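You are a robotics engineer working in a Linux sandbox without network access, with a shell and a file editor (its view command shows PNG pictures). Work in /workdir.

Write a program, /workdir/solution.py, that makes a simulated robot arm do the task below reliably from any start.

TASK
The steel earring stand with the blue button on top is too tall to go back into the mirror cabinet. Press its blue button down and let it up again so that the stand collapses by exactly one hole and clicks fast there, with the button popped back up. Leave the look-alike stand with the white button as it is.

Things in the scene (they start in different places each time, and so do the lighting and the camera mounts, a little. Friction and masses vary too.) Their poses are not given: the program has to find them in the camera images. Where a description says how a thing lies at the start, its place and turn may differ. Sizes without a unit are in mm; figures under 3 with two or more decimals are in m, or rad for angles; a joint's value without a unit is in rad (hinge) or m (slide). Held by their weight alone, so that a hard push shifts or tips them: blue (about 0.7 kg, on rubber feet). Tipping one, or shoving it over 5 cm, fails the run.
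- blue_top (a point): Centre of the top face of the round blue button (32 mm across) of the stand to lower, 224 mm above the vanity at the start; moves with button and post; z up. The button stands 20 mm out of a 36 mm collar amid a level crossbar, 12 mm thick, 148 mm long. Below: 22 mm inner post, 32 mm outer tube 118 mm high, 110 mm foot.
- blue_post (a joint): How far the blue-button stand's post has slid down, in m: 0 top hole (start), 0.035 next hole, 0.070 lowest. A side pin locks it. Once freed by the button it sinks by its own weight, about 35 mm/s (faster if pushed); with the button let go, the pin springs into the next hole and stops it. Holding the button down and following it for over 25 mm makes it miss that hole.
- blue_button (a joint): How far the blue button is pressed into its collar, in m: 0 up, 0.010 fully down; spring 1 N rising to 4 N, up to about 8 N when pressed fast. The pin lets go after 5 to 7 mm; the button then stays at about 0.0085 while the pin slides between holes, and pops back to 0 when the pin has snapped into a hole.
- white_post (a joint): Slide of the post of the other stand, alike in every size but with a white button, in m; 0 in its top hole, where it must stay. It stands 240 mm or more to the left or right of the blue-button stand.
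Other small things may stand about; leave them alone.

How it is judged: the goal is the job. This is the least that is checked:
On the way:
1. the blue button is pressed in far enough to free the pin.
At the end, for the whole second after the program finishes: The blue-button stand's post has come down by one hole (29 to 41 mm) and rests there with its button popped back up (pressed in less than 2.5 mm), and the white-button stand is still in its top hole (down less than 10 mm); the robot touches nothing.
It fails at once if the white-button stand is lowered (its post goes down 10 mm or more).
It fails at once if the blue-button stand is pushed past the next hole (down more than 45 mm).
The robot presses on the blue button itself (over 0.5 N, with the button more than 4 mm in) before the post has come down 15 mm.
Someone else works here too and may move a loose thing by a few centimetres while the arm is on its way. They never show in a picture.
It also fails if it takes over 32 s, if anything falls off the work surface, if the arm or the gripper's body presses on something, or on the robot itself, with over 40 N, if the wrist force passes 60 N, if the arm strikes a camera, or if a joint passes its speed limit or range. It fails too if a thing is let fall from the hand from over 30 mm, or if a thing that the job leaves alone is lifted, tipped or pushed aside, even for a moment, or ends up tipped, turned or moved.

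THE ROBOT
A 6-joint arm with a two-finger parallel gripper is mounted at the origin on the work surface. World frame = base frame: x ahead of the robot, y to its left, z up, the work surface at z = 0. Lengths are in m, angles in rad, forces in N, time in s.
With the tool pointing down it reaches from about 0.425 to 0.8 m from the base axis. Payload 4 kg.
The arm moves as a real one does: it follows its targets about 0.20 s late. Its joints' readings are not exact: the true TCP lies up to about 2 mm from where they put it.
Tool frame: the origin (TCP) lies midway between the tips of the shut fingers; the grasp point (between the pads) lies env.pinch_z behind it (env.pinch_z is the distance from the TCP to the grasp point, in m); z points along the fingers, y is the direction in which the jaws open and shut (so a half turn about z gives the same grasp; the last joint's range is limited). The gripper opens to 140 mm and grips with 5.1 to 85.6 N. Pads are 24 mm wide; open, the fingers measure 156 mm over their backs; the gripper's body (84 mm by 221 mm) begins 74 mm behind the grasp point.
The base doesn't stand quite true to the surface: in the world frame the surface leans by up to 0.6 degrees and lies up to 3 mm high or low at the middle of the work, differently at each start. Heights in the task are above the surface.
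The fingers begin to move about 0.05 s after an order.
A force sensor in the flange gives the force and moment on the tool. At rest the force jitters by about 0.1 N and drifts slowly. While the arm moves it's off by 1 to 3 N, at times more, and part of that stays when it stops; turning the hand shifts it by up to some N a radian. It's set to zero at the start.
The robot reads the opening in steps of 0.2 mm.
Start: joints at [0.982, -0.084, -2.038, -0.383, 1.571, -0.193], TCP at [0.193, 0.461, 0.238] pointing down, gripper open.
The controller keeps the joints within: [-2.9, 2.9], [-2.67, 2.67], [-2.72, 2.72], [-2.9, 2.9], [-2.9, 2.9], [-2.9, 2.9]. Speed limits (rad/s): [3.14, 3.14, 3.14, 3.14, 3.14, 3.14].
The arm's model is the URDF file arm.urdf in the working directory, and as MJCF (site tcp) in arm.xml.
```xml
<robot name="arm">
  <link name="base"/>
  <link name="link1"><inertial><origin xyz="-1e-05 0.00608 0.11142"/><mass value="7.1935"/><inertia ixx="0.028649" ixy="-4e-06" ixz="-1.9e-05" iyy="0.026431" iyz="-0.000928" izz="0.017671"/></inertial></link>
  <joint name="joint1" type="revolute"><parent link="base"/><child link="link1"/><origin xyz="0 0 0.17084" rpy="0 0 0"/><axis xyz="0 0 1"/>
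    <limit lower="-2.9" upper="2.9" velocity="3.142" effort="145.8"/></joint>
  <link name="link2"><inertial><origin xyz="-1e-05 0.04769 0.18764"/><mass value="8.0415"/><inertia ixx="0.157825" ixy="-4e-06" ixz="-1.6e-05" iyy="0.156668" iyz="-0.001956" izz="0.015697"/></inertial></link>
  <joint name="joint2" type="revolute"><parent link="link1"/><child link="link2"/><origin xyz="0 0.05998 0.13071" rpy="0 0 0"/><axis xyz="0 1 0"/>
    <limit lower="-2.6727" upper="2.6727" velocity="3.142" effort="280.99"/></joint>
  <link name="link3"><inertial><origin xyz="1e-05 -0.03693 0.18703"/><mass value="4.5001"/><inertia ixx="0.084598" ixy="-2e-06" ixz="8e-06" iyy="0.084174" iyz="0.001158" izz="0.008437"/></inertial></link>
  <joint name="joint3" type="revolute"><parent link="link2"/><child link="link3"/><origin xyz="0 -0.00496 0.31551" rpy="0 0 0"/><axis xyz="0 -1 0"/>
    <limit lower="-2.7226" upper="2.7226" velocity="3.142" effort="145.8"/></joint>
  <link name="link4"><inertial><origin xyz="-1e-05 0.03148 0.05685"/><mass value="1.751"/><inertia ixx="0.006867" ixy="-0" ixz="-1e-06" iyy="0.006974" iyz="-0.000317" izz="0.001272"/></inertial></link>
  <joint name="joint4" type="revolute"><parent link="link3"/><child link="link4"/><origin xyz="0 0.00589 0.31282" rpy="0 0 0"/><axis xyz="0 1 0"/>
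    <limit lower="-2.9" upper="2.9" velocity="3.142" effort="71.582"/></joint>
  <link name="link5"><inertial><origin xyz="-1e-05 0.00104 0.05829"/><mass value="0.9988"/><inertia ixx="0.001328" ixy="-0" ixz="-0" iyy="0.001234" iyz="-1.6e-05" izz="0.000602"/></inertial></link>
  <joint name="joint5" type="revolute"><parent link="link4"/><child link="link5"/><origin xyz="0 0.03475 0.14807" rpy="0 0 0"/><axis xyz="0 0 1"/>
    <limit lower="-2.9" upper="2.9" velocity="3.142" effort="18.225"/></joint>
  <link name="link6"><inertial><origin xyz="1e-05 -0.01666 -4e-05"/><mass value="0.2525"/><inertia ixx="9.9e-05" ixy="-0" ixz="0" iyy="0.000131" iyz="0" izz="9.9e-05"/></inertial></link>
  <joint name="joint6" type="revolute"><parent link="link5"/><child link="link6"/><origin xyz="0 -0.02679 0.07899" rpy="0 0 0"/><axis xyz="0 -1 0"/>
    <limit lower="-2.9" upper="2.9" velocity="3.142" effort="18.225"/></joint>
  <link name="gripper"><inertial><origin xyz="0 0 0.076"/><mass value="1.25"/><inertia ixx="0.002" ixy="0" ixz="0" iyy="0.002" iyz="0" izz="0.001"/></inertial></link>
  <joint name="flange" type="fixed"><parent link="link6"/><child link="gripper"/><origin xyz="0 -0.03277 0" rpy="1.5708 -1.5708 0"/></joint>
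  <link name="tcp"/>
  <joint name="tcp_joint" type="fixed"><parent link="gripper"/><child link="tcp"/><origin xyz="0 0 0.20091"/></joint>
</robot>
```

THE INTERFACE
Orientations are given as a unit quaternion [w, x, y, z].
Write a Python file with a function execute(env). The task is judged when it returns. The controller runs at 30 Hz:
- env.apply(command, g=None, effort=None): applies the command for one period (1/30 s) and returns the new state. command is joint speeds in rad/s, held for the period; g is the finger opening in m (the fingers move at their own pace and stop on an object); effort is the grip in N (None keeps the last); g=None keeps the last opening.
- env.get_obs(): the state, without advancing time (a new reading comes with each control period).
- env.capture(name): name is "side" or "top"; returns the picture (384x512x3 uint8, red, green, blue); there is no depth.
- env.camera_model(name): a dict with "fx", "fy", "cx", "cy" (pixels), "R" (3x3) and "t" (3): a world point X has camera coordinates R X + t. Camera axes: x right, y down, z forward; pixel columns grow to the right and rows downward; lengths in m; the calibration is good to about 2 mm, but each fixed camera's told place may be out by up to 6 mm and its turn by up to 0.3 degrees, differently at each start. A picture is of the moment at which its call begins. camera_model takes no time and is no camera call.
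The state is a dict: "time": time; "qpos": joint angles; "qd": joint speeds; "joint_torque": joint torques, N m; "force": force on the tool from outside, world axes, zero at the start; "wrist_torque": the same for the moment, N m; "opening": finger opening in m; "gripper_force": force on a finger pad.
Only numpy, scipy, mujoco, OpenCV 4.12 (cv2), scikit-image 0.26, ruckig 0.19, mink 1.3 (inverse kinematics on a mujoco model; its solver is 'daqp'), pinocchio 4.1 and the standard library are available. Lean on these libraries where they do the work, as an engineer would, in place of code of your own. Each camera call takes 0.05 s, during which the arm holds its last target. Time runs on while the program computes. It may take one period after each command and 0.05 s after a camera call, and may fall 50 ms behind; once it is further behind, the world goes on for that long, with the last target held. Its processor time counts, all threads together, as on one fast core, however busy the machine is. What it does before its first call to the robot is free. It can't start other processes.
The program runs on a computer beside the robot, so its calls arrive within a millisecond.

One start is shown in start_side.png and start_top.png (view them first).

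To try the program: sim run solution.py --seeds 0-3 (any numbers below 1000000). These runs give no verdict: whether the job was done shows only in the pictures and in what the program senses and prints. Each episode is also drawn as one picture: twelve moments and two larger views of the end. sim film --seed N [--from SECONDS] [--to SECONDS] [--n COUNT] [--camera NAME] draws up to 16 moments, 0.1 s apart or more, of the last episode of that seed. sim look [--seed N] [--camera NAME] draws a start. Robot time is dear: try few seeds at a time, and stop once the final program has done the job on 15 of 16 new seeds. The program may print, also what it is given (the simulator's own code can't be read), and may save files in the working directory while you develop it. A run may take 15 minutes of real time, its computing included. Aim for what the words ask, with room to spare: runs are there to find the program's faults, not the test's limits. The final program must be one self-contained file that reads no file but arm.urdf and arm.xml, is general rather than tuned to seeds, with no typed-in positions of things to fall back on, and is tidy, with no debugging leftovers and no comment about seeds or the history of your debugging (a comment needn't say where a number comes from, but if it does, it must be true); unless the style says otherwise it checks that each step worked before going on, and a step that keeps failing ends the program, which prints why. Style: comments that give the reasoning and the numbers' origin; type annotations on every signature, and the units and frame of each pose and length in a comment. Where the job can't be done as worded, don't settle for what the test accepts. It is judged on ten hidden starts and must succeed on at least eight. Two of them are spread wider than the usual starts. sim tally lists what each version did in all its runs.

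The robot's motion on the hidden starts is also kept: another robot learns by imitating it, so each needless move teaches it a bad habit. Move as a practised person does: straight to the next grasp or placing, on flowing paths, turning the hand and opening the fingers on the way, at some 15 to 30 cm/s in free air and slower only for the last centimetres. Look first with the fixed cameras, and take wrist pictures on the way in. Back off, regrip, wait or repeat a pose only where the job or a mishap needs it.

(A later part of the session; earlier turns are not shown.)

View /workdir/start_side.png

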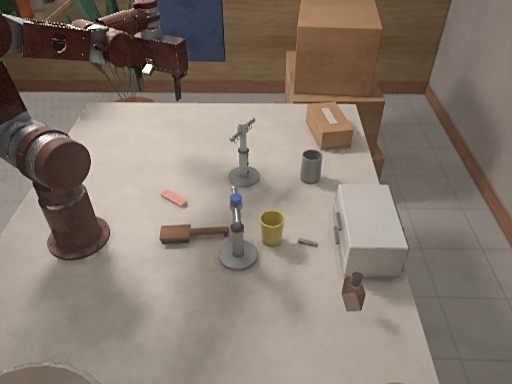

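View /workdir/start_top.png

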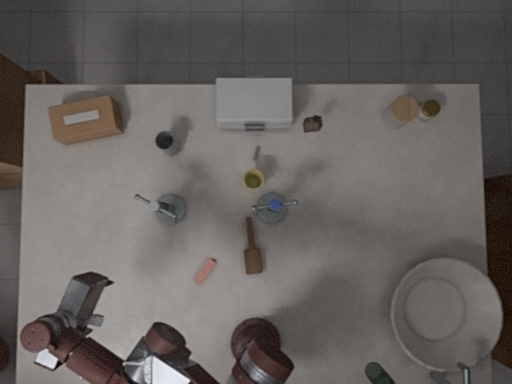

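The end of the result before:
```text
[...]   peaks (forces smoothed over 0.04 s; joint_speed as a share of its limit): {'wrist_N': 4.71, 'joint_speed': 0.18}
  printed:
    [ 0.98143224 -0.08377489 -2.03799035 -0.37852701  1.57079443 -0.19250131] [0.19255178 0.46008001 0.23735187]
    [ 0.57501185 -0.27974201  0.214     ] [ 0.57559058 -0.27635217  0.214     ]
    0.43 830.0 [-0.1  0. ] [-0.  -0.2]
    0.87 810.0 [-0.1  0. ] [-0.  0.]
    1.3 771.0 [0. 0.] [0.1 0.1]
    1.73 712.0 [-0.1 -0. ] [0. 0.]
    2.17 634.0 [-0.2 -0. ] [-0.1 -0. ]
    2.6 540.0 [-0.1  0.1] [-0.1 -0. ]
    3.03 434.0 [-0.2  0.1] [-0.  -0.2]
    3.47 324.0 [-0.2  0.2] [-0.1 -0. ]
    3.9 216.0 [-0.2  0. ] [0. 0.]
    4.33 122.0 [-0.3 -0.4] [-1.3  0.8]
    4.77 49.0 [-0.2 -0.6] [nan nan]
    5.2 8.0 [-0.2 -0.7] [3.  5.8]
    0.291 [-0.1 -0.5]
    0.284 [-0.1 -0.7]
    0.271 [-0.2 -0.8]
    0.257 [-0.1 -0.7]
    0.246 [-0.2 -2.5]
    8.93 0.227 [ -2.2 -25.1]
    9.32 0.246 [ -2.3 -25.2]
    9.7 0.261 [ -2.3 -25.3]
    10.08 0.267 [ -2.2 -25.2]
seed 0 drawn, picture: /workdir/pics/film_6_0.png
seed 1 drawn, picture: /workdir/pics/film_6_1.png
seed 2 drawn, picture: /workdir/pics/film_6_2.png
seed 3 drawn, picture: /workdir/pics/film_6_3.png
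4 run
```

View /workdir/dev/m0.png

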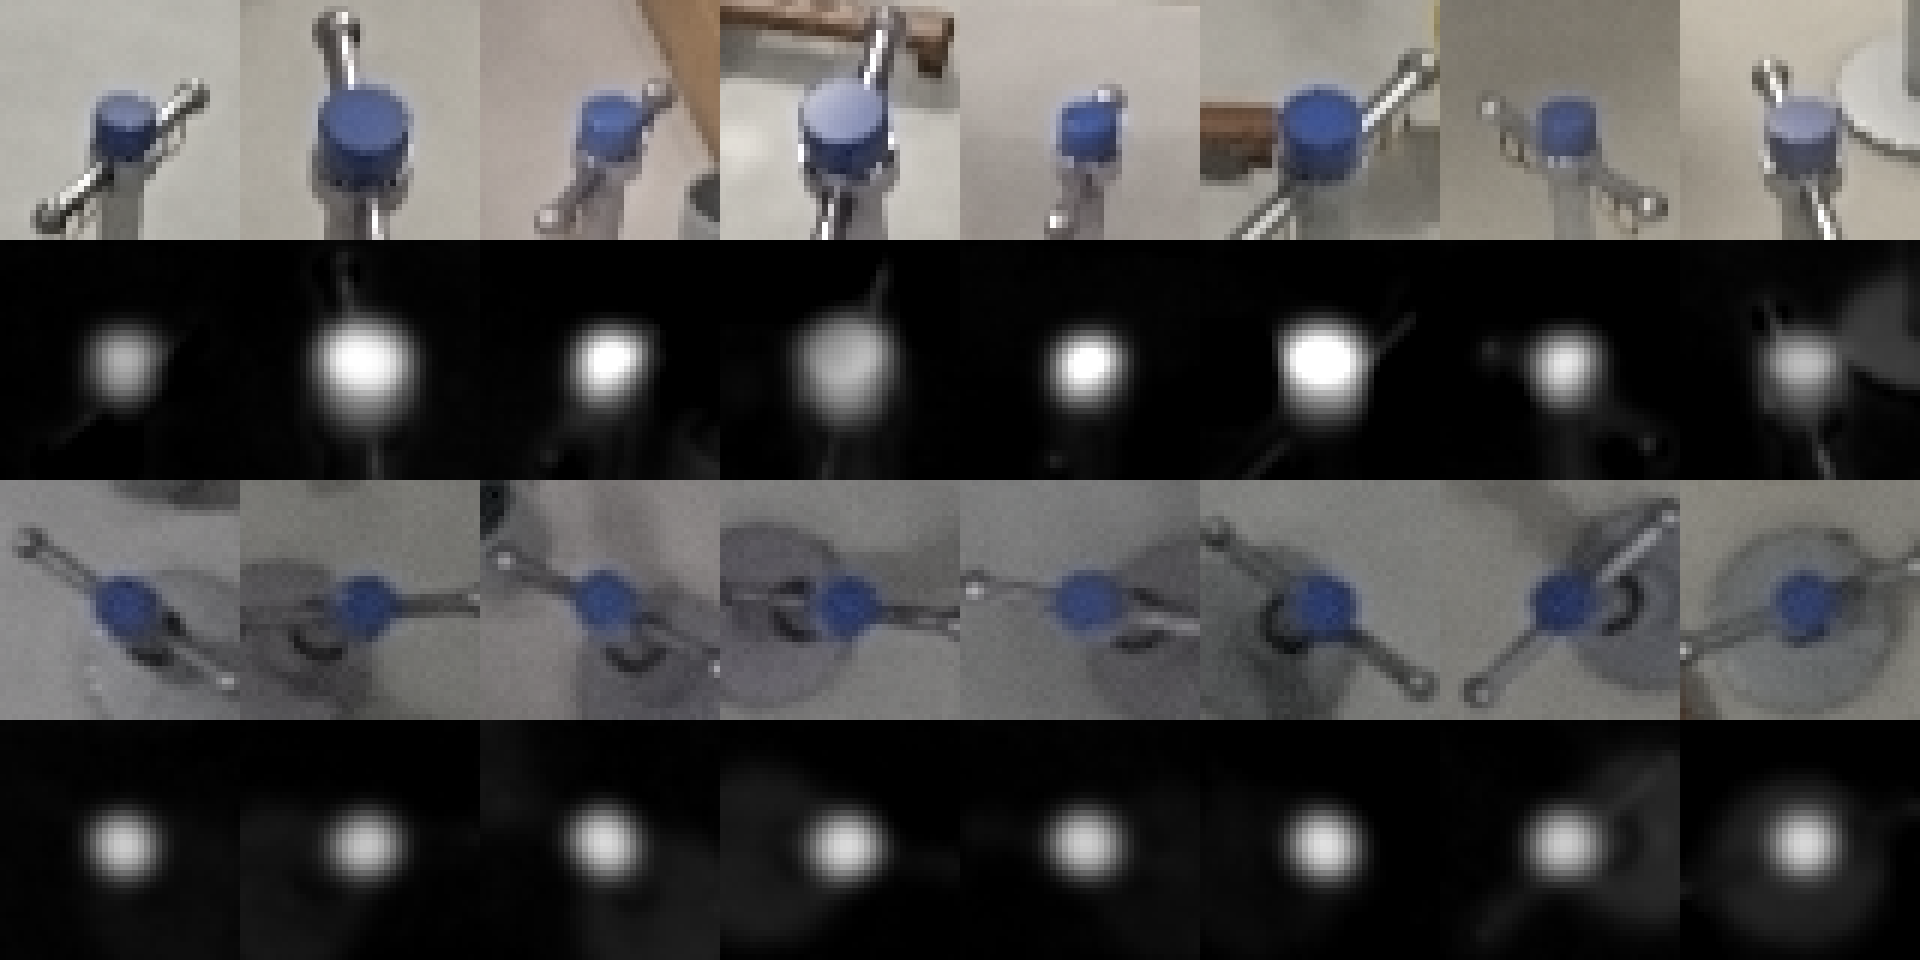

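```bash
cd /workdir; cat > dev/p.py <<'E'
import pickle,glob,numpy as np,cv2
np.set_printoptions(linewidth=200,suppress=True,precision=2)
rows=[]
for f in sorted(glob.glob('dev/e_*.pkl')):
    L,ims,c=pickle.load(open(f,'rb'))
    print(f, 'goal',L[-1,1:3])
    for r in L[140:215:2]: print(f'{r[0]:.2f} cmd {r[3]*1e3:.1f} z {r[6]*1e3:.1f}',(r[4:6]-r[1:3])*1e3,r[7:10],r[10:13]*100)
    S=[i for i in ims if i[1]=='side'][-8:]
    X=c['side']['R']@np.r_[L[-1,1:3],.23]+c['side']['t'];x=int(X[0]/X[2]*428.7+248.6);y=int(X[1]/X[2]*428.7+203.9)
    rows.append(np.hstack([cv2.resize(i[2][y-40:y+35,x-30:x+30,::-1],None,fx=4,fy=4,interpolation=cv2.INTER_CUBIC) for i in S]))
cv2.imwrite('dev/m0.png',np.vstack(rows))
E
python dev/p.py
```

View /workdir/dev/m0.png

View /workdir/pics/film_6_1.png

```text
dev/e_1799212858888.pkl goal [ 0.58 -0.28]
6.20 cmd 250.8 z 261.7 [ 0.82 -0.34] [-0.29 -3.36 -0.64] [-5.62  1.72 -1.45]
6.27 cmd 246.9 z 258.6 [ 1.07 -0.47] [-0.13 -2.11 -0.15] [-5.34  0.38 -2.06]
6.38 cmd 243.7 z 252.4 [ 1.19 -0.61] [ 0.41 -2.4  -0.46] [-6.15  0.27 -1.5 ]
6.45 cmd 241.4 z 248.8 [ 0.86 -0.41] [-0.16 -2.86 -0.58] [-5.58  1.78 -2.46]
6.52 cmd 240.2 z 246.7 [ 1.   -0.55] [-0.51 -2.75 -0.3 ] [-6.03  0.23 -2.25]
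6.63 cmd 239.2 z 243.5 [ 1.09 -0.64] [ 0.56 -1.79 -0.14] [-5.82  0.78 -1.73]
6.70 cmd 237.5 z 242.2 [ 1.03 -0.64] [-0.27 -2.41 -0.09] [-5.74  1.09 -1.57]
6.77 cmd 235.8 z 241.4 [ 1.25 -0.75] [ 0.24 -2.32  0.16] [-6.01  0.08 -2.35]
6.83 cmd 234.2 z 240.2 [ 1.31 -0.81] [-0.71 -2.61 -0.09] [-6.05  1.32 -1.03]
6.90 cmd 232.5 z 238.4 [ 1.21 -0.71] [ 0.02 -2.66 -0.64] [-5.19  1.93 -1.32]
6.97 cmd 230.8 z 236.6 [ 1.1  -0.67] [-0.05 -2.31 -0.37] [-5.78  1.47 -1.53]
7.03 cmd 229.2 z 235.0 [ 1.09 -0.66] [-0.08 -3.18 -0.32] [-6.26  0.74 -1.73]
7.10 cmd 227.5 z 233.3 [ 1.11 -0.66] [ 0.1  -2.8  -0.26] [-6.13  1.35 -3.03]
7.17 cmd 225.8 z 231.7 [ 1.12 -0.66] [-0.05 -2.94 -0.46] [-5.6   1.25 -1.71]
7.23 cmd 224.2 z 230.0 [ 1.11 -0.69] [ 0.58 -3.07 -0.39] [-5.53  1.18 -1.35]
7.30 cmd 222.5 z 228.3 [ 1.1  -0.68] [-0.15 -2.72 -0.62] [-5.62  1.05 -2.46]
7.37 cmd 220.8 z 226.7 [ 1.1  -0.68] [ 0.03 -2.65 -0.19] [-6.51  1.21 -2.38]
7.43 cmd 219.2 z 225.0 [ 1.11 -0.67] [ 0.01 -2.58 -0.66] [-5.9   0.26 -1.91]
7.50 cmd 217.5 z 223.4 [ 1.11 -0.68] [ 0.51 -2.87 -0.31] [-6.1   0.87 -1.36]
7.57 cmd 215.8 z 221.7 [ 1.14 -0.67] [ 0.01 -2.81  0.62] [-4.03  2.   -1.27]
7.63 cmd 214.2 z 220.8 [ 1.47 -0.88] [-0.97 -1.71  2.68] [16.12 29.62 -0.76]
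7.70 cmd 212.5 z 219.6 [ 1.65 -0.95] [-1.59 -1.75  4.05] [22.12 35.95 -0.54]
7.77 cmd 210.8 z 217.9 [ 1.63 -0.98] [-1.64 -1.71  3.99] [22.43 37.14 -1.2 ]
7.83 cmd 209.2 z 215.6 [ 1.34 -0.8 ] [-0.71 -2.47  2.01] [ 9.7  23.49 -0.9 ]
7.90 cmd 207.5 z 212.9 [ 0.9 -0.6] [ 0.05 -3.25  0.73] [-10.96 -10.91  -2.03]
7.97 cmd 206.7 z 210.6 [ 0.59 -0.48] [ 0.07 -2.59 -0.35] [-6.18  0.8  -1.94]
8.03 cmd 206.7 z 209.1 [ 0.6  -0.46] [-0.09 -2.97 -0.18] [-5.8   0.77 -1.48]
8.10 cmd 206.9 z 208.3 [ 0.7  -0.55] [ 0.02 -2.82 -0.55] [-6.53  1.02 -1.43]
8.17 cmd 207.3 z 208.0 [ 0.84 -0.63] [-0.14 -2.83 -0.68] [-6.65  1.13 -2.12]
8.23 cmd 207.9 z 208.2 [ 0.95 -0.71] [-0.12 -2.75 -0.49] [-6.2   0.82 -2.05]
8.30 cmd 208.9 z 208.3 [ 0.99 -0.75] [-0.18 -2.79 -0.12] [-6.23  0.72 -2.45]
8.37 cmd 210.3 z 208.1 [ 0.91 -0.67] [-0.18 -3.09 -0.25] [-6.52  0.6  -2.04]
8.43 cmd 212.1 z 208.2 [ 0.62 -0.51] [-0.04 -2.99 -0.64] [-4.82  1.76 -1.22]
8.50 cmd 214.3 z 209.4 [ 0.63 -0.52] [-0.24 -2.78 -0.93] [-5.25  1.4  -2.39]
8.57 cmd 216.9 z 211.5 [ 0.87 -0.65] [ 0.46 -2.39 -0.98] [-5.71  0.51 -1.15]
8.63 cmd 219.9 z 213.8 [ 0.98 -0.76] [-0.17 -2.35 -0.93] [-5.93  1.13 -2.49]
8.70 cmd 223.3 z 216.2 [ 0.99 -0.72] [-0.11 -2.51 -0.66] [-5.11  0.45 -1.15]
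8.77 cmd 226.9 z 219.0 [ 0.99 -0.74] [-0.21 -2.33 -0.93] [-5.69  0.78 -1.68]
dev/e_1799212859342.pkl goal [ 0.65 -0.16]
6.20 cmd 250.8 z 264.7 [ 0.97 -0.61] [-8.12  1.43 -0.11] [-2.02  5.58 -5.07]
6.27 cmd 246.9 z 261.6 [ 1.21 -0.69] [-7.88  0.94  0.48] [-2.79  5.31 -5.49]
6.38 cmd 243.7 z 255.5 [ 1.39 -0.82] [-7.81  0.73  0.04] [-4.2   3.6  -5.54]
6.45 cmd 241.4 z 251.9 [ 1.05 -0.73] [-7.12  0.72 -0.63] [-2.42  5.89 -4.57]
6.52 cmd 240.2 z 249.7 [ 1.21 -0.76] [-7.34  0.34  0.13] [-2.55  4.   -5.45]
6.63 cmd 239.2 z 246.5 [ 1.32 -0.84] [-7.    0.71  0.12] [-2.69  4.41 -5.17]
6.70 cmd 237.5 z 245.2 [ 1.29 -0.8 ] [-7.95  0.28  0.26] [-3.24  5.48 -5.45]
6.77 cmd 235.8 z 244.5 [ 1.49 -0.9 ] [-7.43  0.42  0.67] [-2.35  4.04 -5.78]
6.83 cmd 234.2 z 243.2 [ 1.58 -0.92] [-7.51  1.06 -0.22] [-2.8   4.04 -4.86]
6.90 cmd 232.5 z 241.5 [ 1.49 -0.87] [-7.34  0.69 -0.2 ] [-2.42  5.84 -5.25]
6.97 cmd 230.8 z 239.7 [ 1.39 -0.82] [-7.33  0.94  0.71] [-2.59  4.51 -5.24]
7.03 cmd 229.2 z 238.0 [ 1.37 -0.83] [-7.02  0.58 -0.05] [-2.45  5.12 -5.1 ]
7.10 cmd 227.5 z 236.4 [ 1.41 -0.84] [-7.75  0.59  0.24] [-3.47  4.45 -5.67]
7.17 cmd 225.8 z 234.7 [ 1.4  -0.86] [-7.75  0.96 -0.13] [-3.09  5.06 -4.9 ]
7.23 cmd 224.2 z 233.1 [ 1.41 -0.85] [-7.39  0.28 -0.09] [-2.27  3.69 -5.62]
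7.30 cmd 222.5 z 231.4 [ 1.42 -0.87] [-7.7   0.22 -0.27] [-2.24  4.28 -5.25]
7.37 cmd 220.8 z 229.7 [ 1.41 -0.86] [-7.79  0.35  0.76] [-3.73  3.71 -5.35]
7.43 cmd 219.2 z 228.1 [ 1.43 -0.87] [-7.46  0.81  0.36] [-2.29  4.69 -6.02]
7.50 cmd 217.5 z 226.4 [ 1.44 -0.87] [-7.63  0.83  0.69] [-2.37  4.42 -5.42]
7.57 cmd 215.8 z 224.7 [ 1.44 -0.88] [-7.88  0.62  0.16] [-2.13  3.98 -5.17]
7.63 cmd 214.2 z 223.1 [ 1.46 -0.88] [-7.4   0.82  0.62] [-0.84  7.65 -4.96]
7.70 cmd 212.5 z 222.1 [ 1.78 -0.96] [-8.76  0.96  3.25] [ 9.66 45.07 -5.81]
7.77 cmd 210.8 z 221.0 [ 2.   -0.97] [-9.35  1.08  5.05] [11.16 57.14 -6.44]
7.83 cmd 209.2 z 219.4 [ 2.03 -1.  ] [-10.04   1.49   5.07] [10.71 59.8  -6.4 ]
7.90 cmd 207.5 z 217.1 [ 1.74 -0.96] [-9.11  0.7   2.78] [-0.62 43.99 -6.16]
7.97 cmd 206.7 z 214.2 [ 1.23 -0.85] [-6.38 -0.14  0.72] [-16.23  -1.22  -5.34]
8.03 cmd 206.7 z 211.9 [ 0.96 -0.5 ] [-7.65  1.   -0.09] [-2.65  3.3  -5.09]
8.10 cmd 206.9 z 210.8 [ 0.98 -0.41] [-7.66  0.88  0.19] [-1.86  4.33 -5.88]
8.17 cmd 207.3 z 210.8 [ 1.21 -0.63] [-7.22  0.73  0.22] [-4.17  4.03 -5.66]
8.23 cmd 207.9 z 211.2 [ 1.5  -0.64] [-7.26  1.24  0.1 ] [-2.43  3.13 -4.76]
8.30 cmd 208.9 z 211.1 [ 1.44 -0.61] [-7.58  0.91  0.48] [-2.34  3.89 -4.85]
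8.37 cmd 210.3 z 210.9 [ 1.32 -0.67] [-7.73  0.56  0.48] [-4.52  4.28 -5.41]
8.43 cmd 212.1 z 211.2 [ 1.12 -0.49] [-7.41  1.12 -0.5 ] [-2.19  5.25 -4.08]
8.50 cmd 214.3 z 212.4 [ 1.12 -0.51] [-7.17  0.76 -0.23] [-3.12  4.74 -5.23]
8.57 cmd 216.9 z 214.5 [ 1.34 -0.66] [-7.64  0.59 -0.36] [-3.29  4.42 -4.96]
8.63 cmd 219.9 z 216.9 [ 1.49 -0.63] [-7.71  1.09  0.04] [-2.45  4.23 -5.04]
8.70 cmd 223.3 z 219.3 [ 1.46 -0.65] [-7.54  0.56 -0.61] [-2.51  5.1  -5.66]
8.77 cmd 226.9 z 222.0 [ 1.43 -0.66] [-6.94  0.8  -0.39] [-2.37  5.01 -4.61]
dev/e_1799212859717.pkl goal [0.57 0.12]
6.20 cmd 250.8 z 264.3 [1.04 0.16] [ 6.35 -5.18 -0.12] [-19.83 -20.24  -7.1 ]
6.27 cmd 246.9 z 261.3 [1.4 0.2] [ 5.74 -5.39  0.11] [-18.62 -20.7   -5.47]
6.38 cmd 243.7 z 254.9 [1.52 0.13] [ 6.31 -5.23  0.21] [-19.64 -20.77  -6.85]
6.45 cmd 241.4 z 251.5 [1.16 0.09] [ 6.03 -4.7  -0.46] [-19.82 -19.73  -6.2 ]
6.52 cmd 240.2 z 249.4 [1.42 0.12] [ 5.8  -5.35 -0.08] [-18.69 -20.22  -6.85]
6.63 cmd 239.2 z 246.1 [1.48 0.07] [ 6.03 -4.75  0.07] [-19.08 -18.97  -6.84]
6.70 cmd 237.5 z 244.8 [1.45 0.06] [ 6.66 -4.63  0.07] [-17.82 -20.3   -7.08]
6.77 cmd 235.8 z 244.1 [1.71 0.06] [ 6.1  -5.04  0.12] [-19.12 -19.43  -7.53]
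6.83 cmd 234.2 z 242.8 [1.78 0.06] [ 6.08 -4.94  0.33] [-19.24 -19.76  -6.48]
6.90 cmd 232.5 z 241.0 [1.65 0.05] [ 5.86 -5.06  1.32] [-18.01 -19.31  -6.59]
6.97 cmd 230.8 z 239.3 [1.56 0.05] [ 5.88 -5.16  0.22] [-19.94 -20.02  -6.56]
7.03 cmd 229.2 z 237.6 [1.57 0.05] [ 6.56 -5.71 -0.06] [-20.91 -20.25  -6.27]
7.10 cmd 227.5 z 236.0 [1.59 0.05] [ 6.18 -4.47  0.53] [-18.49 -19.64  -6.22]
7.17 cmd 225.8 z 234.3 [1.6  0.05] [ 6.41 -4.45  0.97] [-18.39 -20.75  -6.92]
7.23 cmd 224.2 z 232.7 [1.6  0.05] [ 6.55 -4.33 -0.06] [-18.79 -20.8   -6.22]
7.30 cmd 222.5 z 231.0 [1.61 0.04] [ 6.43 -5.32 -0.09] [-21.89 -20.54  -7.35]
7.37 cmd 220.8 z 229.3 [1.61 0.05] [ 6.34 -4.85  0.19] [-19.38 -20.88  -6.16]
7.43 cmd 219.2 z 227.7 [1.64 0.06] [ 5.94 -5.03  1.53] [-20.99 -12.61  -7.05]
7.50 cmd 217.5 z 226.8 [2.05 0.05] [ 4.88 -5.21  3.61] [-22.06  20.76  -6.31]
7.57 cmd 215.8 z 225.4 [2.19 0.1 ] [ 4.48 -4.92  4.41] [-23.14  30.27  -7.58]
7.63 cmd 214.2 z 223.7 [2.19 0.11] [ 4.36 -4.92  4.26] [-20.78  28.32  -5.74]
7.70 cmd 212.5 z 221.3 [1.76 0.13] [ 5.17 -4.59  1.65] [-16.52   6.54  -6.87]
7.77 cmd 210.8 z 218.8 [1.38 0.08] [ 6.64 -4.31  0.26] [-12.79 -25.42  -7.4 ]
7.83 cmd 209.2 z 216.8 [ 1.22 -0.06] [ 6.31 -4.91  0.35] [-20.68 -21.01  -7.22]
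7.90 cmd 207.5 z 215.3 [ 1.35 -0.05] [ 6.34 -4.49  0.37] [-18.53 -21.11  -6.74]
7.97 cmd 206.7 z 214.0 [ 1.54 -0.03] [ 6.12 -5.13  0.29] [-19.41 -20.8   -6.13]
8.03 cmd 206.7 z 212.4 [ 1.53 -0.06] [ 6.27 -5.18  0.04] [-17.47 -21.86  -6.27]
8.10 cmd 206.9 z 211.2 [ 1.4  -0.05] [ 6.64 -4.42  0.16] [-18.22 -20.66  -6.9 ]
8.17 cmd 207.3 z 210.8 [ 1.49 -0.03] [ 6.19 -4.83  0.1 ] [-19.17 -21.11  -7.02]
8.23 cmd 207.9 z 210.9 [ 1.63 -0.04] [ 6.37 -4.92  0.55] [-19.93 -19.81  -6.52]
8.30 cmd 208.9 z 211.0 [ 1.68 -0.02] [ 6.42 -4.93  0.31] [-18.81 -20.7   -5.78]
8.37 cmd 210.3 z 210.8 [ 1.55 -0.04] [ 6.19 -5.35  0.2 ] [-19.63 -21.74  -7.26]
8.43 cmd 212.1 z 210.9 [ 1.19 -0.07] [ 5.83 -5.33 -0.11] [-19.24 -19.76  -6.78]
8.50 cmd 214.3 z 212.2 [ 1.22 -0.04] [ 6.56 -4.65 -0.25] [-18.08 -20.28  -6.56]
8.57 cmd 216.9 z 214.3 [ 1.5  -0.06] [ 6.59 -4.95 -0.34] [-19.65 -20.84  -7.01]
8.63 cmd 219.9 z 216.5 [ 1.6  -0.03] [ 6.25 -5.66 -0.89] [-20.58 -19.36  -6.42]
8.70 cmd 223.3 z 218.9 [ 1.58 -0.03] [ 6.23 -5.22 -0.11] [-18.97 -19.8   -6.8 ]
8.77 cmd 226.9 z 221.6 [ 1.58 -0.05] [ 7.02 -5.04 -0.7 ] [-20.52 -20.88  -6.63]
dev/e_1799212865521.pkl goal [0.59 0.2 ]
6.20 cmd 250.8 z 269.3 [4.08 0.37] [-0.82 -1.2  -0.92] [-3.95  3.18 -1.77]
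6.27 cmd 246.9 z 266.2 [4.42 0.42] [-1.07 -2.47 -0.09] [-3.39  2.12 -2.65]
6.38 cmd 243.7 z 260.0 [4.69 0.43] [-1.55 -1.18 -0.56] [-3.63  1.35 -2.14]
6.45 cmd 241.4 z 256.4 [4.37 0.33] [-1.5  -1.47 -0.25] [-4.28  2.57 -3.37]
6.52 cmd 240.2 z 254.3 [4.62 0.36] [-1.73 -1.85 -0.22] [-3.91  1.5  -3.42]
6.63 cmd 239.2 z 251.1 [4.79 0.39] [-1.82 -1.53 -0.37] [-4.5   1.8  -2.77]
6.70 cmd 237.5 z 249.8 [4.73 0.45] [-0.97 -1.48 -0.64] [-3.3   2.99 -2.01]
6.77 cmd 235.8 z 249.0 [4.95 0.63] [-0.48 -1.2  -0.28] [-3.21  2.22 -2.58]
6.83 cmd 234.2 z 247.8 [5.02 0.7 ] [-1.02 -1.44  0.47] [-4.06  2.   -2.54]
6.90 cmd 232.5 z 246.0 [4.89 0.74] [-1.47 -1.37  0.03] [-3.77  1.88 -3.02]
6.97 cmd 230.8 z 244.2 [4.81 0.76] [-1.3  -1.46 -0.02] [-3.48  2.27 -2.73]
7.03 cmd 229.2 z 242.5 [4.8  0.78] [-1.57 -1.2   0.04] [-4.45  2.17 -2.49]
7.10 cmd 227.5 z 240.9 [4.85 0.78] [-1.66 -1.44  0.05] [-3.56  1.31 -3.33]
7.17 cmd 225.8 z 239.2 [4.86 0.83] [-1.15 -1.3   0.09] [-4.59  2.43 -2.25]
7.23 cmd 224.2 z 237.6 [4.87 0.83] [-1.75 -1.66  0.16] [-5.06  1.57 -3.95]
7.30 cmd 222.5 z 235.9 [4.88 0.82] [-1.24 -1.49  0.16] [-4.    1.4  -2.16]
7.37 cmd 220.8 z 234.2 [4.91 0.82] [-1.61 -0.81 -0.04] [-4.23  1.61 -2.61]
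7.43 cmd 219.2 z 232.6 [4.93 0.85] [-1.23 -1.65  0.19] [-2.84  2.02 -2.86]
7.50 cmd 217.5 z 230.9 [4.95 0.85] [-1.45 -1.35 -0.19] [-4.18  1.69 -2.43]
7.57 cmd 215.8 z 229.2 [4.98 0.85] [-1.67 -1.33  0.24] [-3.9   1.48 -3.43]
7.63 cmd 214.2 z 227.5 [5.   0.84] [-1.41 -1.58 -0.33] [-3.67  2.66 -2.88]
7.70 cmd 212.5 z 225.9 [5.03 0.84] [-1.19 -1.24 -0.6 ] [-3.64  1.94 -2.75]
7.77 cmd 210.8 z 224.7 [5.31 0.88] [-2.82 -1.53  2.25] [-9.94 31.01 -2.53]
7.83 cmd 209.2 z 223.6 [5.59 0.99] [-3.05 -2.4   3.58] [-14.11  42.13  -2.34]
7.90 cmd 207.5 z 222.0 [5.65 0.97] [-3.88 -2.31  4.07] [-12.17  47.28  -2.45]
7.97 cmd 206.7 z 220.0 [5.47 1.01] [-2.71 -2.04  3.3 ] [-9.03 39.79 -3.08]
8.03 cmd 206.7 z 217.3 [4.92 0.94] [-1.29 -0.81  0.9 ] [ 1.63 -0.13 -1.75]
8.10 cmd 206.9 z 215.5 [4.54 0.75] [-1.16 -1.73  0.48] [-4.91  3.1  -2.54]
8.17 cmd 207.3 z 214.8 [4.48 0.81] [-1.44 -1.6  -0.4 ] [-3.97  3.   -3.19]
8.23 cmd 207.9 z 215.2 [4.8  0.87] [-1.61 -1.32  0.19] [-4.09  1.54 -2.96]
8.30 cmd 208.9 z 215.3 [4.87 0.86] [-1.6  -1.08  0.13] [-3.57  1.24 -3.11]
8.37 cmd 210.3 z 215.0 [4.67 0.85] [-1.61 -1.21 -0.46] [-3.02  1.63 -2.6 ]
8.43 cmd 212.1 z 215.6 [4.61 0.79] [-1.07 -1.75 -0.72] [-4.16  2.6  -2.14]
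8.50 cmd 214.3 z 217.2 [4.78 0.85] [-1.01 -1.93 -0.74] [-2.46  2.   -2.08]
8.57 cmd 216.9 z 219.2 [4.96 0.88] [-1.27 -1.71 -0.83] [-3.15  1.26 -3.68]
8.63 cmd 219.9 z 221.3 [4.98 0.87] [-1.19 -2.01 -0.63] [-3.69  1.4  -2.32]
8.70 cmd 223.3 z 223.7 [4.94 0.89] [-1.27 -1.53 -0.83] [-1.97  2.08 -2.8 ]
8.77 cmd 226.9 z 226.5 [4.93 0.86] [-1.46 -1.71 -1.19] [-3.3   2.15 -3.32]
```

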